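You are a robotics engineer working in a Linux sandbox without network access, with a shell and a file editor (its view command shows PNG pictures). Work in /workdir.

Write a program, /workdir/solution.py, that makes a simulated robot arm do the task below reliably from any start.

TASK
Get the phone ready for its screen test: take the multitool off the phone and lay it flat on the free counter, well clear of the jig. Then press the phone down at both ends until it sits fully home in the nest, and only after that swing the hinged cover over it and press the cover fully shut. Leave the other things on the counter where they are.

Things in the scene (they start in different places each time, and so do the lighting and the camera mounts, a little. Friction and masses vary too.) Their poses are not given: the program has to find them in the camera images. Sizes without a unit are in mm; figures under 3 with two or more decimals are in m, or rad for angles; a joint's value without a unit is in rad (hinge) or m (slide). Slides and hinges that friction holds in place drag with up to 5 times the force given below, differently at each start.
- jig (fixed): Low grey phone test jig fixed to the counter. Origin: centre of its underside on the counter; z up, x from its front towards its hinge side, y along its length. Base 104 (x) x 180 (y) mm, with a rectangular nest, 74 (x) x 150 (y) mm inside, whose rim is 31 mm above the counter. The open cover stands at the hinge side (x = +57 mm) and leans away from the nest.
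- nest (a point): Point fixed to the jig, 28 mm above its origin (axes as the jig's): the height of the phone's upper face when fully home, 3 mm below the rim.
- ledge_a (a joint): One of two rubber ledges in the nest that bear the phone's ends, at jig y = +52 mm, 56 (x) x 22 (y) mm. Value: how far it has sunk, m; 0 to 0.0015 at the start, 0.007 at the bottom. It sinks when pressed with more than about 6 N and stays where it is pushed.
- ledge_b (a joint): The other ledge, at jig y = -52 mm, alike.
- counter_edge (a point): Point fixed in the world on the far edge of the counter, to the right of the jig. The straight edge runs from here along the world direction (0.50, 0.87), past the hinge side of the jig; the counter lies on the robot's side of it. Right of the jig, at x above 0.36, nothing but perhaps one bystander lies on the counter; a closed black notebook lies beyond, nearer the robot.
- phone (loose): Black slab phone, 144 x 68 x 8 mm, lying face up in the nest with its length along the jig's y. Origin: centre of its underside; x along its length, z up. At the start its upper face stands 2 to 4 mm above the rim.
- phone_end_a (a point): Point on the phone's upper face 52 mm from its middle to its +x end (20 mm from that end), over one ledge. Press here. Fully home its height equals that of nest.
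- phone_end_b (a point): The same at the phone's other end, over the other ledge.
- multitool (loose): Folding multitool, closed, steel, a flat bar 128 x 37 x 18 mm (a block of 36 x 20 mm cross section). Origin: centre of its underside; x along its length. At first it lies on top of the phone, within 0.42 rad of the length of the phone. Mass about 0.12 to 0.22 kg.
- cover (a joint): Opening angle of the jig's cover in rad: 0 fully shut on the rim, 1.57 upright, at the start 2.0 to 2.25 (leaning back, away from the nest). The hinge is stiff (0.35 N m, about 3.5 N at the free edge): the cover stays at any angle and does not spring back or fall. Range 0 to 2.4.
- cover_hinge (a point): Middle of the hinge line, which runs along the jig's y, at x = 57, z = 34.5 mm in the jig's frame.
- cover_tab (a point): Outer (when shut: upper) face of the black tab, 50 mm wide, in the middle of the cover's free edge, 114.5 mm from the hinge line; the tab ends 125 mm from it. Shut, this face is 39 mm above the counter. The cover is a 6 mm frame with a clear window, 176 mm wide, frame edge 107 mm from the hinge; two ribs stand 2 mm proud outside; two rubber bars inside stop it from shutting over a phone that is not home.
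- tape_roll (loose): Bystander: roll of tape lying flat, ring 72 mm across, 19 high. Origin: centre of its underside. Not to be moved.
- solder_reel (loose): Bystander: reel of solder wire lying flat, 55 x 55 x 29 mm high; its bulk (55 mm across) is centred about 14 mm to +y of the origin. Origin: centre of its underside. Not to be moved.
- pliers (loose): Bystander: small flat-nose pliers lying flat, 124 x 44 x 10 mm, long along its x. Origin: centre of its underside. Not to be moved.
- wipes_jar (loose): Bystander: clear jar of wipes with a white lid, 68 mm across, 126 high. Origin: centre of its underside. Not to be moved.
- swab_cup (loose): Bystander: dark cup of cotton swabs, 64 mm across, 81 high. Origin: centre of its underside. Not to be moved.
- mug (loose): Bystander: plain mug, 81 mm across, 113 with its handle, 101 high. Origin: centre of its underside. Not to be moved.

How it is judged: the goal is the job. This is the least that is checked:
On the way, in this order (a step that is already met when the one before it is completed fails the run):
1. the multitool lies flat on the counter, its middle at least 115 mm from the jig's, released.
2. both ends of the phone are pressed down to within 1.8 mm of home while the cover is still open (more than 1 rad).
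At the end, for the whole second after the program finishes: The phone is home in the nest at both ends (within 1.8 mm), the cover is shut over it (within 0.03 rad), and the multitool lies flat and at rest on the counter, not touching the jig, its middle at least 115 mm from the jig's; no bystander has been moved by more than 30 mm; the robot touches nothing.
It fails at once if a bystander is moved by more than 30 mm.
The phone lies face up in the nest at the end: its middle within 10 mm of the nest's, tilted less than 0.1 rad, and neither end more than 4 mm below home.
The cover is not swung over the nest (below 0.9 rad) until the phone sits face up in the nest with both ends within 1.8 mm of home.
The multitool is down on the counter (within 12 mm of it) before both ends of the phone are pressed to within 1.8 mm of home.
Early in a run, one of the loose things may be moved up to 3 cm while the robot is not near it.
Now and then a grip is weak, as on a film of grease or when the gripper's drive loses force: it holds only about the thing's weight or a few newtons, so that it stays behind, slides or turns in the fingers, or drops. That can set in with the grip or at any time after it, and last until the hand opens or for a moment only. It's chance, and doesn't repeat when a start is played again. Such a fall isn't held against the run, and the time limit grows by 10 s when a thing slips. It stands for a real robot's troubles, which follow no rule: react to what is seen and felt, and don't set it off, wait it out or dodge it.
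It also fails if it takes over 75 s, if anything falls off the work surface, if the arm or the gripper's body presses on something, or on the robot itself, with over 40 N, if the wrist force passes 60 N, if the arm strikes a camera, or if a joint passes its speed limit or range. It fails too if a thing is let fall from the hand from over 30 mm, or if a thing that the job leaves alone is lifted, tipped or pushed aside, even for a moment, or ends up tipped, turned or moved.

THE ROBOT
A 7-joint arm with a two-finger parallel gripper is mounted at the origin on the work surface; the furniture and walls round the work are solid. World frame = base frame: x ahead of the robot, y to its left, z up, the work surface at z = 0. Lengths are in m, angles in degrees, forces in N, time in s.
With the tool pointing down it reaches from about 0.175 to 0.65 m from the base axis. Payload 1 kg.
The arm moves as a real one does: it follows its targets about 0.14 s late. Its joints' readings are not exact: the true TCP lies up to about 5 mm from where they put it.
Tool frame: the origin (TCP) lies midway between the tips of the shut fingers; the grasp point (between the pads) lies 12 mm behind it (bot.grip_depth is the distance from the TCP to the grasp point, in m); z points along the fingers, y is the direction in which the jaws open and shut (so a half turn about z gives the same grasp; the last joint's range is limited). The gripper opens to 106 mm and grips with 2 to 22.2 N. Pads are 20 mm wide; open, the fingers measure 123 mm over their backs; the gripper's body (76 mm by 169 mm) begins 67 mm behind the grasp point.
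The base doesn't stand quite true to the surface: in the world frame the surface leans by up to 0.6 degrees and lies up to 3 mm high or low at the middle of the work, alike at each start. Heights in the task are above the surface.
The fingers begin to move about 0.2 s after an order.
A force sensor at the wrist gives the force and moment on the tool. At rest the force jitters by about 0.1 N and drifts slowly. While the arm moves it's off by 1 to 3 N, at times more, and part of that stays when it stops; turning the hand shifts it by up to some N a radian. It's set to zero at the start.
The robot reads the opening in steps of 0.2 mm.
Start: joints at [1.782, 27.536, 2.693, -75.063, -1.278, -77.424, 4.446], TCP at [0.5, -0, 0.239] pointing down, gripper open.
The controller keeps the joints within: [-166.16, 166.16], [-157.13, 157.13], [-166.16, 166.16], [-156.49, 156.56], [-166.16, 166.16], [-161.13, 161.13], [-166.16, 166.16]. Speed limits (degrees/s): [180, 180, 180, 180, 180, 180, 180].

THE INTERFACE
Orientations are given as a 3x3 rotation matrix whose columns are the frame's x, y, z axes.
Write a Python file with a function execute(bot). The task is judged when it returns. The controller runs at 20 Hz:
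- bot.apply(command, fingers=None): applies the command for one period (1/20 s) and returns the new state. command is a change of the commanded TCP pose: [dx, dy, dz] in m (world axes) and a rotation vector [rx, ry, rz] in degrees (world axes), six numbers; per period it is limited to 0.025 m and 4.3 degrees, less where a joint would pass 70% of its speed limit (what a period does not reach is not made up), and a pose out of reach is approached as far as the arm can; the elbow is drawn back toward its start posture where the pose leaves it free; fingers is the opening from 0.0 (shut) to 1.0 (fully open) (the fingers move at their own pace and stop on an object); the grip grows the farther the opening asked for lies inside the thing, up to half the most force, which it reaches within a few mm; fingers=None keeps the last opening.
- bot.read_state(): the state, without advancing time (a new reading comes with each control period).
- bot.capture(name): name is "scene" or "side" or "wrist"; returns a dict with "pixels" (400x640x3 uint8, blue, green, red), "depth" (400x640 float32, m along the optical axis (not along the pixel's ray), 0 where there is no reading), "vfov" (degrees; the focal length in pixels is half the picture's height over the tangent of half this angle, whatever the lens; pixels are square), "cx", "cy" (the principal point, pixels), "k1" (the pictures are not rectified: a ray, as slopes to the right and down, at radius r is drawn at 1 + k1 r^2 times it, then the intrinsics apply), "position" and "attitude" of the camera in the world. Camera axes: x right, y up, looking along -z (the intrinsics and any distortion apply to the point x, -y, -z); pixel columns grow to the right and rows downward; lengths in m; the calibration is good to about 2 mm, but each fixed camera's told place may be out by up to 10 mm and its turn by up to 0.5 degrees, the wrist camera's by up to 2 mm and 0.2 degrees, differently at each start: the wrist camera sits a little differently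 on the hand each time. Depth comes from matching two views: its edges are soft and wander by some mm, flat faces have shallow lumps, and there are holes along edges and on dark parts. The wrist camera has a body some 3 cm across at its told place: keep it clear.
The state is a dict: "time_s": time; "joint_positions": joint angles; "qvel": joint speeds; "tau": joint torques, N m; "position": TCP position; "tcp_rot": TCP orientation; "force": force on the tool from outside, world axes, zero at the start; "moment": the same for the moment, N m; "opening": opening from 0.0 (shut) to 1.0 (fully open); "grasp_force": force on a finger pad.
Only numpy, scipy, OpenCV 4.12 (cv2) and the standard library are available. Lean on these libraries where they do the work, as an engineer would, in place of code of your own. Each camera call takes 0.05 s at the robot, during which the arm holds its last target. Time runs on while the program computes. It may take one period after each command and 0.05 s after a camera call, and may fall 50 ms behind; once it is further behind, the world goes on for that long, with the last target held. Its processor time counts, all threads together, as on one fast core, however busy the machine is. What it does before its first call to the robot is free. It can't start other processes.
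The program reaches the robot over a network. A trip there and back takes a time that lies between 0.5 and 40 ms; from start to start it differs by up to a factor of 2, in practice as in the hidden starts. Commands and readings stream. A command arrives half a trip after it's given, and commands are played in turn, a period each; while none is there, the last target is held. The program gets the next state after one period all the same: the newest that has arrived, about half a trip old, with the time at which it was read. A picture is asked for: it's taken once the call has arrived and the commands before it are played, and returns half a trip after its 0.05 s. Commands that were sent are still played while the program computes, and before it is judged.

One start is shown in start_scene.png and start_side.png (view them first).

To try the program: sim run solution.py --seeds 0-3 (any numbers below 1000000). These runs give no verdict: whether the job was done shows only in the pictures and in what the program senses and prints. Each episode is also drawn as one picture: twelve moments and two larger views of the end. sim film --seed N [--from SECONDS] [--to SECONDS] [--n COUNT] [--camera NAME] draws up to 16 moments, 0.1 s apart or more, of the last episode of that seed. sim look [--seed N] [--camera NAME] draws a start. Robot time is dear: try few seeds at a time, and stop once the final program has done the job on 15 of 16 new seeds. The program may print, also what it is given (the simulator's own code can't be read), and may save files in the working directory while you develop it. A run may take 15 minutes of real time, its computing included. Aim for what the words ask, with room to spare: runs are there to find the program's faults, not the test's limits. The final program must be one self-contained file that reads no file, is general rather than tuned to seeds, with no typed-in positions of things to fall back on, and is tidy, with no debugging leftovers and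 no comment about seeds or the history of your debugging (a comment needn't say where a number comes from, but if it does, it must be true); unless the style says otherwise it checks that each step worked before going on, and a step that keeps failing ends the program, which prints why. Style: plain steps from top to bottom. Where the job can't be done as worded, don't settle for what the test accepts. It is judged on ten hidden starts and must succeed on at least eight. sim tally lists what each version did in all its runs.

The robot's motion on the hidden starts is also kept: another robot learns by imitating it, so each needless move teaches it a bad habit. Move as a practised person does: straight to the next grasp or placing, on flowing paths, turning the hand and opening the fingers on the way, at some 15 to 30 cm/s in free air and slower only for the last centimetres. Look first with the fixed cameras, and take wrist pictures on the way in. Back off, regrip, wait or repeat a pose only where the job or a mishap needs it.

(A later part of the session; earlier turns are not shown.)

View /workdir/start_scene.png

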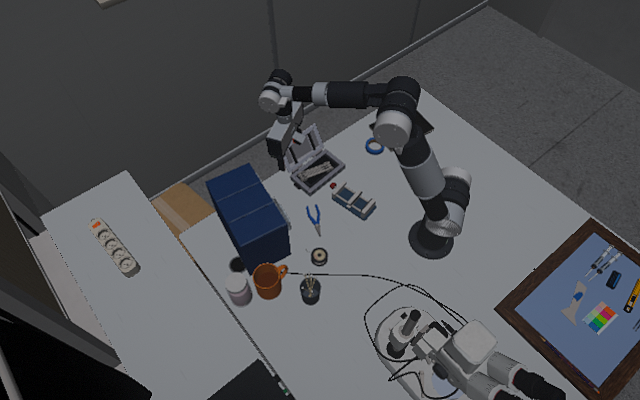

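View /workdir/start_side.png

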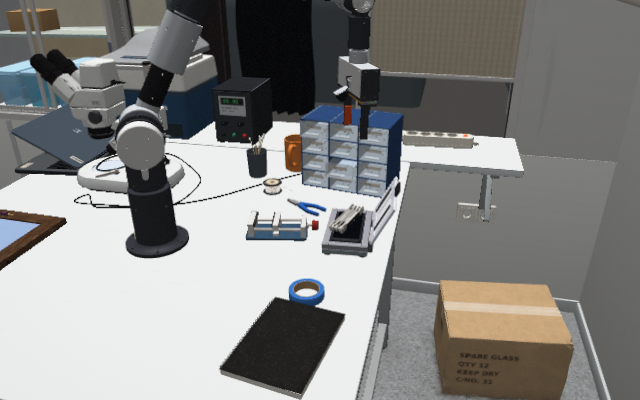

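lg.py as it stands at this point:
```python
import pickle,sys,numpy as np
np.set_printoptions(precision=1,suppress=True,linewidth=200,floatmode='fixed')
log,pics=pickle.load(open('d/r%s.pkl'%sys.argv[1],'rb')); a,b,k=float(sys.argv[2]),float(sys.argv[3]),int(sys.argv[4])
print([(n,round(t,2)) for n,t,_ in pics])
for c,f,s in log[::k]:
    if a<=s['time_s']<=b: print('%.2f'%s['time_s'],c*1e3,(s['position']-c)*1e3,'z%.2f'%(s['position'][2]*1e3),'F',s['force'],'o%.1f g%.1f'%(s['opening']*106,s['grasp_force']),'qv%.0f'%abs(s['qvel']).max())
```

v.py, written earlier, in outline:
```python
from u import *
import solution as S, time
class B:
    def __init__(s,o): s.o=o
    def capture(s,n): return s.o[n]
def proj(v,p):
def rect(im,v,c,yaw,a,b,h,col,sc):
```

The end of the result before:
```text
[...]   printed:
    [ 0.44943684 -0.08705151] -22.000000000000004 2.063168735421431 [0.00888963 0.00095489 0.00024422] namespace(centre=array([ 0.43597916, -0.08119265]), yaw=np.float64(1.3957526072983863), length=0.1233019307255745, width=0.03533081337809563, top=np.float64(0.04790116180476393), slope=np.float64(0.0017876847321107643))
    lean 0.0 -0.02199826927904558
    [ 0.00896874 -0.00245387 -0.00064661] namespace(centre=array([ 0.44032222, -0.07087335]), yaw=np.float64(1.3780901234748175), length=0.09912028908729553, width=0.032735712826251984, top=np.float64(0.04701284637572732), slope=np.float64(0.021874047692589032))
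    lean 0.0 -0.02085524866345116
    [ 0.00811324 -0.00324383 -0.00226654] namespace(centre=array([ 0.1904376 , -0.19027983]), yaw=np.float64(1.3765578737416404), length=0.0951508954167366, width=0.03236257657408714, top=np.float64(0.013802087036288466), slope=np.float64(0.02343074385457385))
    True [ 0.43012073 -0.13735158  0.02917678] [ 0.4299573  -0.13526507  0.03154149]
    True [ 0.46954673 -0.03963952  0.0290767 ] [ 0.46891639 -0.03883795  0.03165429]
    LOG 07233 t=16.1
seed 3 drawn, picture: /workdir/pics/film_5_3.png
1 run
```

View /workdir/pics/film_5_3.png

```bash
cd /workdir; python3 lg.py 07233 0 20 2; cat > pv.py <<'E'
from v import *
import sys
log,pics=pickle.load(open('d/r%s.pkl'%sys.argv[1],'rb')); ims=[]
for n,t,o in pics:
    if n!='wrist': continue
    v=S.View(B({n:o}),n); h=cv2.applyColorMap(np.clip(np.nan_to_num(v.height+.01)/.08*255,0,255).astype('u1'),cv2.COLORMAP_TURBO)
    print(t,v.eye,v.plane,v.point(np.array([.45,-.1]),0)[2]); ims.append(np.vstack([v.pixels,h]))
while len(ims)%3: ims.append(ims[0]*0)
cv2.imwrite('a.png',np.vstack([np.hstack(ims[i:i+3]) for i in range(0,len(ims),3)]))
E
python3 pv.py 07233
```

View /workdir/a.png

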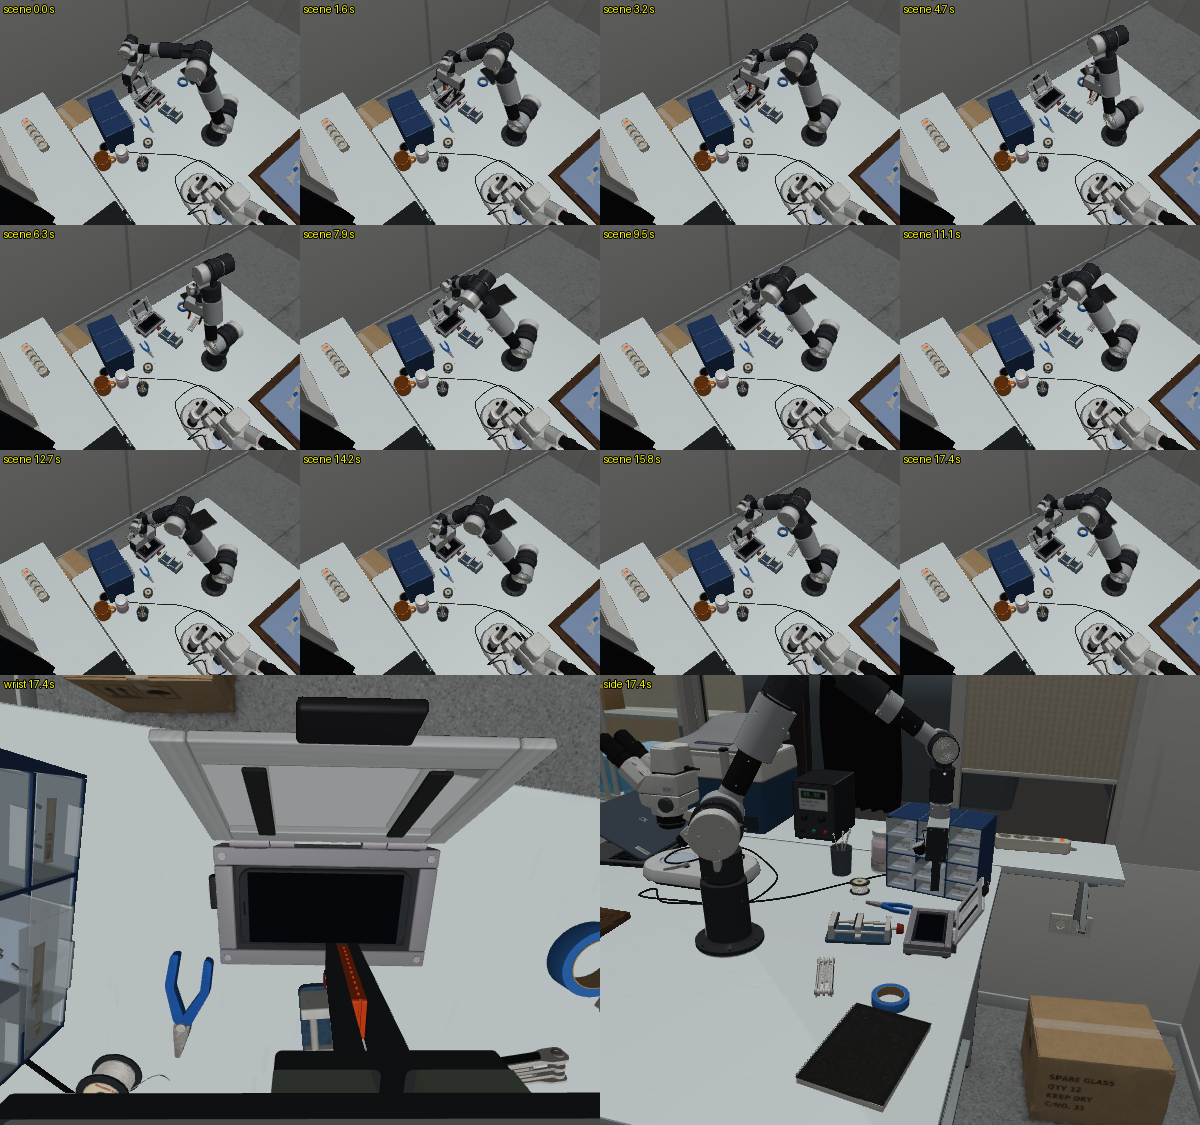

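```text
[('scene', 0.06), ('wrist', 0.12), ('wrist', 1.31), ('side', 2.17), ('wrist', 2.23), ('wrist', 6.24), ('wrist', 15.61), ('wrist', 16.07)]
0.24 [499.1   0.1 236.6] [0.9 1.4 1.8] z238.34 F [-0.7  0.4 -0.0] o106.0 g0.0 qv0
0.34 [494.7  -5.5 227.9] [ 6.2  6.5 10.1] z238.02 F [0.2 0.4 0.1] o106.0 g0.0 qv18
0.44 [488.8 -13.2 216.1] [ 9.1  9.7 16.0] z232.18 F [ 0.6  0.4 -0.4] o101.1 g0.0 qv45
0.54 [482.9 -20.8 204.5] [ 9.4 10.2 17.0] z221.48 F [-0.2  0.7  0.3] o76.3 g0.0 qv69
0.64 [477.0 -28.4 192.8] [ 9.5 10.1 17.4] z210.24 F [0.4 0.6 0.5] o67.3 g0.0 qv79
0.74 [471.1 -36.0 181.2] [ 9.6 10.0 17.5] z198.73 F [-0.0  0.4  0.2] o66.2 g0.0 qv82
0.84 [465.2 -43.6 169.5] [ 9.7  9.9 17.6] z187.19 F [-0.3  1.5 -1.2] o66.0 g0.0 qv83
0.94 [459.3 -51.2 157.9] [ 9.8  9.8 17.7] z175.62 F [-0.5 -0.2 -0.5] o66.0 g0.0 qv83
1.04 [453.4 -58.8 146.3] [ 9.9  9.7 17.8] z164.04 F [-0.5  0.8 -1.3] o66.0 g0.0 qv83
1.14 [447.5 -66.4 134.6] [10.0  9.6 17.9] z152.54 F [-0.1  0.3 -1.2] o66.0 g0.0 qv83
1.24 [442.3 -73.0 124.5] [ 9.6  8.4 17.5] z141.92 F [-0.1  0.5  1.1] o66.0 g0.0 qv80
1.41 [439.1 -76.3 109.1] [ 5.2  2.2 18.6] z127.74 F [-0.2 -0.4 -0.8] o66.0 g0.0 qv41
1.51 [439.3 -74.2  89.1] [ 5.1 -2.3 29.1] z118.15 F [-0.7 -0.9 -0.1] o66.0 g0.0 qv33
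1.61 [440.2 -71.4  73.4] [ 1.9 -5.3 26.2] z99.55 F [-1.4 -1.2  0.8] o66.0 g0.0 qv29
1.71 [440.2 -71.1  63.2] [ 2.4 -2.3 19.2] z82.39 F [ 0.2  0.1 -0.3] o66.0 g0.0 qv22
1.81 [440.3 -71.0  53.2] [ 2.6 -2.0 16.9] z70.13 F [-0.0 -0.8 -1.1] o66.0 g0.0 qv17
1.91 [440.3 -70.9  43.6] [ 2.8 -1.7 15.9] z59.53 F [-0.2 -0.4 -0.9] o66.0 g0.0 qv15
2.01 [440.3 -70.9  40.1] [ 1.4 -1.5  8.7] z48.75 F [-0.6  0.3 -1.0] o66.0 g0.0 qv12
2.11 [440.3 -70.9  40.5] [ 0.1 -1.1  1.7] z42.19 F [-1.1  0.0 -0.9] o66.0 g0.0 qv4
2.33 [440.3 -70.9  40.5] [ 0.1 -1.2  0.5] z41.00 F [-0.6 -0.1 -0.5] o55.9 g0.0 qv2
2.43 [440.3 -70.9  40.5] [-0.7 -1.2  0.4] z40.85 F [-0.6 -0.2 -0.8] o35.4 g11.1 qv3
2.53 [440.3 -70.9  40.5] [-0.5 -1.2  0.3] z40.81 F [-1.0 -0.1  0.7] o35.4 g11.1 qv3
2.63 [440.3 -70.9  42.7] [-0.3 -1.2 -1.9] z40.81 F [-0.9  0.1  0.8] o35.4 g11.1 qv3
2.73 [440.3 -70.9  54.0] [ -0.8  -1.0 -12.9] z41.09 F [ 0.2 -0.0 -2.2] o35.4 g11.1 qv8
2.83 [440.3 -70.9  74.2] [ -2.8  -0.5 -26.0] z48.22 F [-0.8  0.3 -2.4] o35.4 g11.1 qv19
2.93 [435.6 -73.1  92.5] [  3.8   1.1 -26.7] z65.79 F [-0.2 -0.0 -2.4] o35.4 g11.1 qv27
3.03 [424.9 -78.3 104.7] [ 12.9   5.0 -19.7] z85.03 F [ 0.0 -0.2 -1.8] o35.4 g11.1 qv22
3.13 [408.3 -86.2 110.6] [ 22.7   9.5 -10.5] z100.15 F [-0.0  0.2 -1.3] o35.4 g11.1 qv22
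3.23 [386.3 -96.8 109.9] [30.9 13.0 -0.8] z109.07 F [ 0.2 -0.5 -1.3] o35.4 g11.1 qv23
3.33 [ 362.1 -108.4  106.5] [35.0 14.8  4.7] z111.15 F [ 0.6 -0.8 -1.4] o35.4 g11.1 qv33
3.43 [ 338.0 -120.0  103.0] [35.5 14.9  6.0] z109.03 F [-1.5  0.1 -1.0] o35.4 g11.1 qv35
3.53 [ 313.9 -131.6   99.5] [35.7 14.7  6.4] z105.97 F [-0.8  0.6 -1.7] o35.4 g11.1 qv33
3.63 [ 289.7 -143.2   96.1] [35.9 14.5  6.7] z102.74 F [ 0.1 -0.5 -2.3] o35.4 g11.1 qv35
3.73 [ 265.6 -154.8   92.6] [36.1 14.2  6.8] z99.43 F [-0.1 -0.0 -0.7] o35.4 g11.1 qv38
3.83 [ 241.4 -166.4   89.2] [36.3 13.9  6.9] z96.09 F [ 0.1  0.7 -1.9] o35.4 g11.1 qv42
3.93 [ 218.4 -177.4   85.9] [35.3 13.1  6.8] z92.71 F [ 0.2  0.4 -1.0] o35.4 g11.1 qv45
4.03 [ 199.7 -186.4   77.0] [30.6 10.6 12.2] z89.21 F [-0.6 -0.9 -1.2] o35.4 g11.1 qv45
4.13 [ 186.7 -192.6   61.8] [24.4  6.6 20.9] z82.71 F [-0.3 -0.4 -1.6] o35.4 g11.1 qv43
4.23 [ 181.2 -195.3   43.5] [15.3  1.6 26.5] z70.07 F [-0.2 -0.2 -1.6] o35.4 g11.1 qv38
4.33 [ 183.1 -194.3   27.7] [ 4.3 -3.6 25.5] z53.24 F [-2.0 -1.9 -2.3] o35.4 g11.1 qv41
4.43 [ 187.7 -192.1   19.8] [-1.7 -6.1 16.9] z36.72 F [-1.3 -0.3 -1.7] o35.4 g11.1 qv31
4.53 [ 187.7 -192.1   16.8] [ 1.2 -4.7  9.1] z25.89 F [-0.8  0.2 -2.5] o35.4 g11.1 qv16
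4.63 [ 187.7 -192.1   13.8] [ 2.4 -4.1  6.8] z20.59 F [-0.6  0.4 -1.7] o35.4 g11.1 qv9
4.73 [ 187.7 -192.1   10.8] [ 1.6 -2.8  5.7] z16.55 F [-0.7  0.3 -1.7] o35.4 g11.1 qv7
4.83 [ 187.7 -192.1    7.8] [ 1.5 -2.2  5.2] z13.02 F [-0.6  0.8 -1.8] o35.4 g11.1 qv7
4.93 [ 187.7 -192.1    4.8] [ 1.0 -1.7  4.8] z9.64 F [-0.5  0.0 -2.1] o35.4 g11.1 qv7
5.03 [ 187.7 -192.1    1.8] [ 0.7 -1.6  4.6] z6.41 F [-0.2 -0.0 -2.3] o35.4 g11.1 qv6
5.13 [ 187.7 -192.1   -1.2] [ 0.4 -1.5  4.5] z3.31 F [ 0.0 -0.4  0.1] o35.4 g11.1 qv6
5.23 [ 187.7 -192.1   -2.4] [ 0.5 -1.8  4.7] z2.30 F [-1.0  3.0 21.4] o35.4 g11.1 qv8
5.33 [ 187.7 -192.1   -2.4] [ 0.4 -2.2  2.8] z0.37 F [-1.2  2.7 21.3] o35.4 g11.1 qv2
5.43 [ 187.7 -192.1   -2.4] [ 0.4 -2.2  2.3] z-0.15 F [-1.8  1.9 21.3] o35.4 g11.1 qv2
5.53 [ 187.7 -192.1   -2.4] [-1.7 -1.5  0.9] z-1.53 F [-0.8 -0.2 -1.0] o51.8 g0.0 qv20
5.63 [ 187.7 -192.1   -2.4] [-5.8 -0.0  1.1] z-1.35 F [-9.3 -0.4 16.8] o64.2 g8.7 qv4
5.73 [ 187.7 -192.1   -2.4] [-6.6  0.2  1.1] z-1.32 F [-8.5  0.5 15.8] o65.7 g7.9 qv2
5.83 [ 187.7 -192.1   -2.4] [-6.7  0.2  1.1] z-1.33 F [-7.8  0.2 15.5] o65.9 g8.0 qv2
5.93 [ 187.7 -192.1    4.3] [-6.7  0.2 -5.6] z-1.31 F [-6.8 -0.0 12.7] o65.9 g6.6 qv2
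6.03 [ 187.8 -192.1   20.1] [ -1.4   0.2 -18.8] z1.29 F [ 0.6  0.4 -1.6] o66.0 g0.0 qv19
6.13 [ 187.9 -192.1   44.8] [ -1.8   0.3 -30.9] z13.89 F [-0.6 -0.4 -1.4] o66.0 g0.0 qv39
6.29 [ 189.3 -191.7   68.0] [ -1.0  -1.4 -20.5] z47.45 F [-0.4  0.4  1.4] o66.0 g0.0 qv30
6.39 [ 196.0 -190.1   83.9] [ -8.8  -0.9 -23.1] z60.77 F [-1.2  0.9 -1.9] o66.0 g0.0 qv40
6.49 [ 207.7 -187.4   92.5] [-14.7  -3.6 -15.5] z77.01 F [-0.8 -0.7 -0.1] o61.2 g0.0 qv58
6.59 [ 224.3 -183.5   93.6] [-21.8  -5.1  -5.7] z87.92 F [-0.5  0.3  1.2] o35.9 g0.0 qv83
6.69 [ 243.6 -178.9   90.8] [-26.3  -6.6   1.8] z92.57 F [-0.9  1.3 -0.3] o8.3 g0.0 qv92
6.79 [ 262.9 -174.4   88.0] [-27.8  -6.7   3.5] z91.45 F [-0.1  0.4 -1.4] o0.9 g0.0 qv93
6.89 [ 282.2 -169.9   85.2] [-28.2  -6.7   3.7] z88.84 F [-0.1 -0.3 -1.8] o0.5 g0.0 qv91
6.99 [ 301.5 -165.4   82.3] [-28.5  -6.6   3.5] z85.87 F [ 0.9 -0.1 -1.4] o0.5 g0.0 qv89
7.09 [ 320.8 -160.9   79.5] [-28.6  -6.5   3.3] z82.84 F [ 0.9  0.1 -0.2] o0.5 g0.0 qv88
7.19 [ 340.0 -156.3   76.7] [-28.7  -6.5   3.1] z79.78 F [-0.3 -0.4 -0.8] o0.5 g0.0 qv86
7.29 [ 359.3 -151.8   73.9] [-28.8  -6.4   2.8] z76.69 F [-0.9 -0.5 -0.9] o0.5 g0.0 qv86
7.39 [ 378.6 -147.3   71.1] [-28.9  -6.3   2.5] z73.58 F [-0.7 -0.2 -1.2] o0.5 g0.0 qv85
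7.49 [ 397.7 -142.8   68.3] [-28.8  -6.2   2.2] z70.44 F [ 0.6 -0.4  0.0] o0.5 g0.0 qv85
7.59 [ 413.2 -139.2   66.0] [-25.3  -5.2   1.3] z67.25 F [-0.1 -0.0 -0.5] o0.5 g0.0 qv80
7.69 [ 424.4 -136.6   62.1] [-19.8  -3.6   2.2] z64.29 F [-0.3 -0.6 -1.0] o0.5 g0.0 qv66
7.79 [ 430.0 -135.3   51.9] [-12.2  -2.1   9.0] z60.98 F [-0.2 -0.6  0.3] o0.5 g0.0 qv43
7.89 [ 430.0 -135.3   45.4] [-4.9 -0.9  7.8] z53.17 F [-0.0 -0.9  0.6] o0.5 g0.0 qv22
7.99 [ 430.0 -135.3   43.8] [-3.4  1.2  1.2] z45.05 F [-0.9  0.5 -1.2] o0.5 g0.0 qv11
8.09 [ 430.0 -135.3   42.2] [-0.4 -0.7  1.7] z43.98 F [ 0.2 -0.3  0.2] o0.5 g0.0 qv6
8.19 [ 430.0 -135.3   40.7] [-0.8 -1.0  1.0] z41.71 F [-0.2 -1.0 -1.0] o0.5 g0.0 qv7
8.29 [ 430.0 -135.3   39.1] [-0.3 -1.1  1.6] z40.69 F [ 0.0 -0.1 -0.4] o0.5 g0.0 qv6
8.39 [ 430.0 -135.3   37.6] [-0.2 -1.3  2.0] z39.55 F [-0.1 -0.8 -0.2] o0.5 g0.0 qv6
8.49 [ 430.0 -135.3   36.0] [-0.1 -1.2  2.1] z38.14 F [-0.2 -0.3 -0.8] o0.5 g0.0 qv6
8.59 [ 430.0 -135.3   34.4] [-0.0 -1.3  2.3] z36.72 F [ 0.2 -0.1 -0.8] o0.5 g0.0 qv6
8.69 [ 430.0 -135.3   32.9] [-0.0 -1.3  2.3] z35.20 F [ 0.0  0.2 -0.4] o0.5 g0.0 qv6
8.79 [ 430.0 -135.3   31.4] [ 0.0 -1.3  3.6] z34.96 F [-1.3  1.5  6.6] o0.5 g3.6 qv4
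8.89 [ 430.0 -135.3   30.1] [ 0.1 -1.4  4.8] z34.90 F [-2.6  2.5 11.5] o0.5 g6.1 qv4
8.99 [ 430.0 -135.3   29.1] [ 0.1 -1.4  5.1] z34.17 F [-2.6  2.4 12.3] o0.5 g6.4 qv5
9.09 [ 430.0 -135.3   28.0] [ 0.1 -1.5  5.0] z33.02 F [-3.0  2.3 12.3] o0.5 g6.4 qv4
9.19 [ 430.0 -135.3   27.0] [ 0.1 -1.7  5.1] z32.03 F [-3.1  1.9 12.6] o0.5 g6.4 qv4
9.29 [ 430.0 -135.3   25.9] [ 0.0 -1.8  5.1] z30.99 F [-3.4  1.9 12.7] o0.5 g6.4 qv4
9.39 [ 430.0 -135.3   24.9] [ 0.0 -1.9  5.1] z29.97 F [-3.5  1.8 12.2] o0.5 g6.4 qv4
9.49 [ 430.0 -135.3   23.9] [ 0.0 -1.9  5.6] z29.46 F [-3.8  2.2 14.9] o0.5 g7.7 qv3
9.59 [ 430.0 -135.3   23.0] [ 0.1 -1.9  6.4] z29.40 F [-4.8  2.8 19.1] o0.5 g9.5 qv3
9.69 [ 430.0 -135.3   22.2] [ 0.1 -2.0  7.1] z29.34 F [-5.3  3.6 21.9] o0.5 g11.1 qv3
9.79 [ 430.0 -135.3   21.6] [ 0.1 -2.0  7.7] z29.31 F [-5.9  4.1 24.7] o0.5 g12.4 qv3
9.89 [ 430.0 -135.3   21.0] [ 0.1 -2.0  8.2] z29.28 F [-6.5  4.3 27.0] o0.5 g13.5 qv3
9.99 [ 430.0 -135.3   20.6] [ 0.1 -2.0  8.6] z29.25 F [-6.9  4.7 28.6] o0.5 g14.5 qv3
10.09 [ 430.0 -135.3   20.2] [ 0.1 -2.0  9.0] z29.23 F [-7.3  5.0 30.6] o0.5 g15.2 qv3
10.19 [ 430.0 -135.3   19.9] [ 0.1 -2.0  9.3] z29.22 F [-7.6  5.4 31.7] o0.5 g15.9 qv3
10.29 [ 430.0 -135.3   19.7] [ 0.1 -2.0  9.5] z29.20 F [-7.7  5.3 32.8] o0.5 g16.5 qv3
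10.39 [ 430.0 -135.3   19.4] [ 0.1 -2.1  9.8] z29.19 F [-8.2  5.6 33.9] o0.5 g16.9 qv3
10.49 [ 430.0 -135.3   19.2] [ 0.2 -2.1  9.9] z29.19 F [-8.6  5.6 34.9] o0.5 g17.3 qv3
10.59 [ 430.0 -135.3   19.1] [ 0.2 -2.1 10.1] z29.18 F [-8.6  6.0 35.3] o0.5 g17.7 qv3
10.69 [ 430.0 -135.3   19.0] [ 0.2 -2.1 10.2] z29.18 F [-8.6  5.9 35.9] o0.5 g17.9 qv2
10.79 [ 430.0 -135.3   21.2] [ 0.2 -2.1  7.9] z29.18 F [-8.9  6.3 36.1] o0.5 g18.1 qv2
10.89 [ 430.0 -135.3   32.5] [ 0.1 -2.1 -3.2] z29.30 F [-7.0  4.6 26.9] o0.5 g13.6 qv3
10.99 [ 430.0 -135.3   49.9] [ -0.1  -1.9 -19.7] z30.24 F [ 1.0 -0.7 -1.8] o0.5 g0.0 qv9
11.09 [ 432.2 -129.7   63.6] [ -5.0  -6.0 -21.2] z42.45 F [-1.1 -0.1 -1.4] o0.5 g0.0 qv19
11.19 [ 437.2 -117.2   72.4] [ -6.9 -16.8 -14.6] z57.77 F [-0.2  0.1 -0.3] o0.5 g0.0 qv20
11.29 [444.8 -98.5  75.2] [-10.6 -25.8  -7.0] z68.26 F [-0.9 -0.6 -0.7] o0.5 g0.0 qv21
11.39 [454.1 -75.6  71.6] [-13.0 -33.4   2.1] z73.72 F [-0.4 -1.2 -0.1] o0.5 g0.0 qv28
11.49 [461.7 -56.6  67.5] [-11.7 -30.5   6.0] z73.48 F [-0.8 -0.3 -0.1] o0.5 g0.0 qv29
11.59 [467.3 -42.8  62.5] [ -9.5 -23.3   7.1] z69.56 F [-0.2  0.1 -0.7] o0.5 g0.0 qv25
11.69 [470.1 -35.8  52.6] [ -5.7 -14.6  12.5] z65.15 F [ 0.4  0.7 -0.2] o0.5 g0.0 qv18
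11.79 [469.8 -36.6  44.4] [-1.3 -3.8 12.4] z56.78 F [-0.3  0.4 -0.5] o0.5 g0.0 qv11
11.89 [468.7 -39.3  44.1] [1.3 1.1 3.8] z47.97 F [ 1.2  0.3 -1.1] o0.5 g0.0 qv9
11.99 [468.9 -38.8  44.9] [-0.5 -1.5 -0.1] z44.82 F [ 0.1 -0.0 -1.2] o0.5 g0.0 qv3
12.09 [468.9 -38.8  43.4] [ 0.5 -2.3  1.8] z45.14 F [ 0.4 -0.3 -0.3] o0.5 g0.0 qv3
12.19 [468.9 -38.8  41.9] [-0.0 -1.3  2.1] z43.97 F [-0.0 -0.0 -0.4] o0.5 g0.0 qv2
12.29 [468.9 -38.8  40.4] [ 0.6 -1.5  3.0] z43.43 F [ 0.2 -0.1 -0.3] o0.5 g0.0 qv2
12.39 [468.9 -38.8  38.9] [ 0.4 -1.3  2.8] z41.72 F [ 0.0  0.1 -0.1] o0.5 g0.0 qv2
12.49 [468.9 -38.8  37.4] [ 0.2 -1.3  2.6] z39.99 F [ 0.2 -0.1 -0.5] o0.5 g0.0 qv2
12.59 [468.9 -38.8  35.9] [ 0.2 -1.3  2.5] z38.35 F [-0.1  0.3 -1.0] o0.5 g0.0 qv2
12.69 [468.9 -38.8  34.4] [ 0.2 -1.3  2.9] z37.30 F [-0.9  0.3  2.3] o0.5 g1.3 qv1
12.79 [468.9 -38.8  33.0] [ 0.3 -1.0  3.6] z36.67 F [-1.7  1.0  5.7] o0.5 g2.8 qv2
12.89 [468.9 -38.8  31.8] [ 0.4 -0.8  4.3] z36.15 F [-2.9  1.6  9.6] o0.5 g5.0 qv2
12.99 [468.9 -38.8  30.7] [ 0.4 -0.8  4.3] z35.08 F [-2.7  1.7  9.2] o0.5 g4.9 qv2
13.09 [468.9 -38.8  29.6] [ 0.5 -0.8  4.3] z33.94 F [-2.8  1.7  9.5] o0.5 g5.0 qv2
13.19 [468.9 -38.8  28.5] [ 0.5 -0.8  4.3] z32.83 F [-2.8  1.4  9.3] o0.5 g5.0 qv2
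13.29 [468.9 -38.8  27.4] [ 0.5 -0.8  4.3] z31.71 F [-3.0  1.2  9.4] o0.5 g5.0 qv2
13.39 [468.9 -38.8  26.3] [ 0.5 -0.8  4.3] z30.60 F [-2.7  1.5  9.0] o0.5 g5.0 qv2
13.49 [468.9 -38.8  25.2] [ 0.5 -0.8  4.3] z29.48 F [-2.3  1.8  9.6] o0.5 g5.0 qv2
13.59 [468.9 -38.8  24.1] [ 0.5 -0.8  5.1] z29.21 F [-3.5  2.1 13.1] o0.5 g6.9 qv1
13.69 [468.9 -38.8  23.2] [ 0.6 -0.8  6.0] z29.18 F [-4.6  2.6 17.2] o0.5 g8.8 qv1
13.79 [468.9 -38.8  22.4] [ 0.6 -0.8  6.7] z29.16 F [-5.5  3.2 20.3] o0.5 g10.3 qv1
13.89 [468.9 -38.8  21.8] [ 0.6 -0.8  7.4] z29.15 F [-6.1  3.4 22.7] o0.5 g11.7 qv1
13.99 [468.9 -38.8  21.2] [ 0.6 -0.8  7.9] z29.13 F [-6.8  3.5 25.3] o0.5 g12.8 qv1
14.09 [468.9 -38.8  20.8] [ 0.6 -0.8  8.3] z29.12 F [-7.6  4.0 27.0] o0.5 g13.7 qv1
14.19 [468.9 -38.8  20.4] [ 0.6 -0.8  8.7] z29.11 F [-7.9  4.3 28.6] o0.5 g14.5 qv1
14.29 [468.9 -38.8  20.1] [ 0.6 -0.8  9.0] z29.10 F [-8.1  4.4 29.8] o0.5 g15.2 qv1
14.39 [468.9 -38.8  19.8] [ 0.6 -0.8  9.3] z29.10 F [-8.9  4.5 31.1] o0.5 g15.8 qv1
14.49 [468.9 -38.8  19.5] [ 0.6 -0.8  9.5] z29.09 F [-8.7  4.8 32.4] o0.5 g16.4 qv1
14.59 [468.9 -38.8  19.4] [ 0.6 -0.8  9.7] z29.08 F [-9.2  5.1 33.3] o0.5 g16.9 qv1
14.69 [468.9 -38.8  19.2] [ 0.6 -0.8  9.9] z29.08 F [-9.5  5.0 34.2] o0.5 g17.3 qv1
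14.79 [468.9 -38.8  21.5] [ 0.6 -0.8  7.6] z29.07 F [-9.8  5.4 34.9] o0.5 g17.8 qv1
14.89 [468.9 -38.8  32.7] [ 0.6 -0.8 -3.6] z29.12 F [-8.1  4.5 28.2] o0.5 g14.4 qv1
14.99 [468.9 -38.8  50.1] [  0.3  -0.8 -20.6] z29.53 F [ 1.6  0.0 -1.9] o0.5 g0.0 qv11
15.09 [466.5 -44.8  68.9] [ -1.6   5.1 -28.0] z40.92 F [-1.1 -0.5 -1.0] o0.5 g0.0 qv19
15.19 [460.9 -58.6  88.5] [  5.1  16.5 -29.1] z59.40 F [ 0.9  0.8 -0.1] o0.5 g0.0 qv26
15.29 [455.8 -71.4 104.3] [  5.9  18.4 -25.8] z78.45 F [-0.7 -0.6 -0.2] o0.5 g0.0 qv24
15.39 [452.0 -80.7 115.7] [  4.7  13.3 -19.6] z96.13 F [ 0.7  0.2 -0.3] o0.5 g0.0 qv20
15.49 [449.8 -86.2 122.5] [  2.6   8.5 -13.3] z109.21 F [ 0.1 -0.3 -0.1] o0.5 g0.0 qv15
15.66 [449.4 -87.1 123.6] [ 0.1 -0.2 -2.1] z121.56 F [ 0.7 -0.5  0.6] o0.5 g0.0 qv4
15.76 [449.4 -87.1 123.6] [-0.5 -0.5 -1.1] z122.53 F [ 0.9 -0.1 -0.5] o0.5 g0.0 qv1
15.86 [449.4 -87.1 123.6] [-0.6 -1.4 -0.6] z123.03 F [ 0.3 -0.3 -0.6] o0.5 g0.0 qv1
15.96 [449.4 -87.1 123.6] [-0.3 -1.1 -0.3] z123.30 F [ 0.4 -0.3 -0.3] o0.5 g0.0 qv1
0.125 [0.57913532 0.02205664 0.38684078] [0.00888963 0.00095489 0.00024422] 0.004149068424715873
1.3083 [0.46827589 0.01440933 0.28975031] [ 0.00896874 -0.00245387 -0.00064661] 0.003634713566523231
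2.2333 [0.43424846 0.00634512 0.19155566] [ 0.0091872  -0.00268005 -0.00150614] 0.002896100603056756
6.2417 [ 0.1811615  -0.11063249  0.17401532] [ 0.00811324 -0.00324383 -0.00226654] 0.0017088065307694173
15.6083 [ 0.53245059 -0.09231267  0.26330591] [ 0.00915789  0.00137894 -0.00079017] 0.003192983357450789
16.075 [ 0.53064124 -0.09797346  0.27177847] [ 0.00925344  0.00123015 -0.00075642] 0.003284610534907085
```

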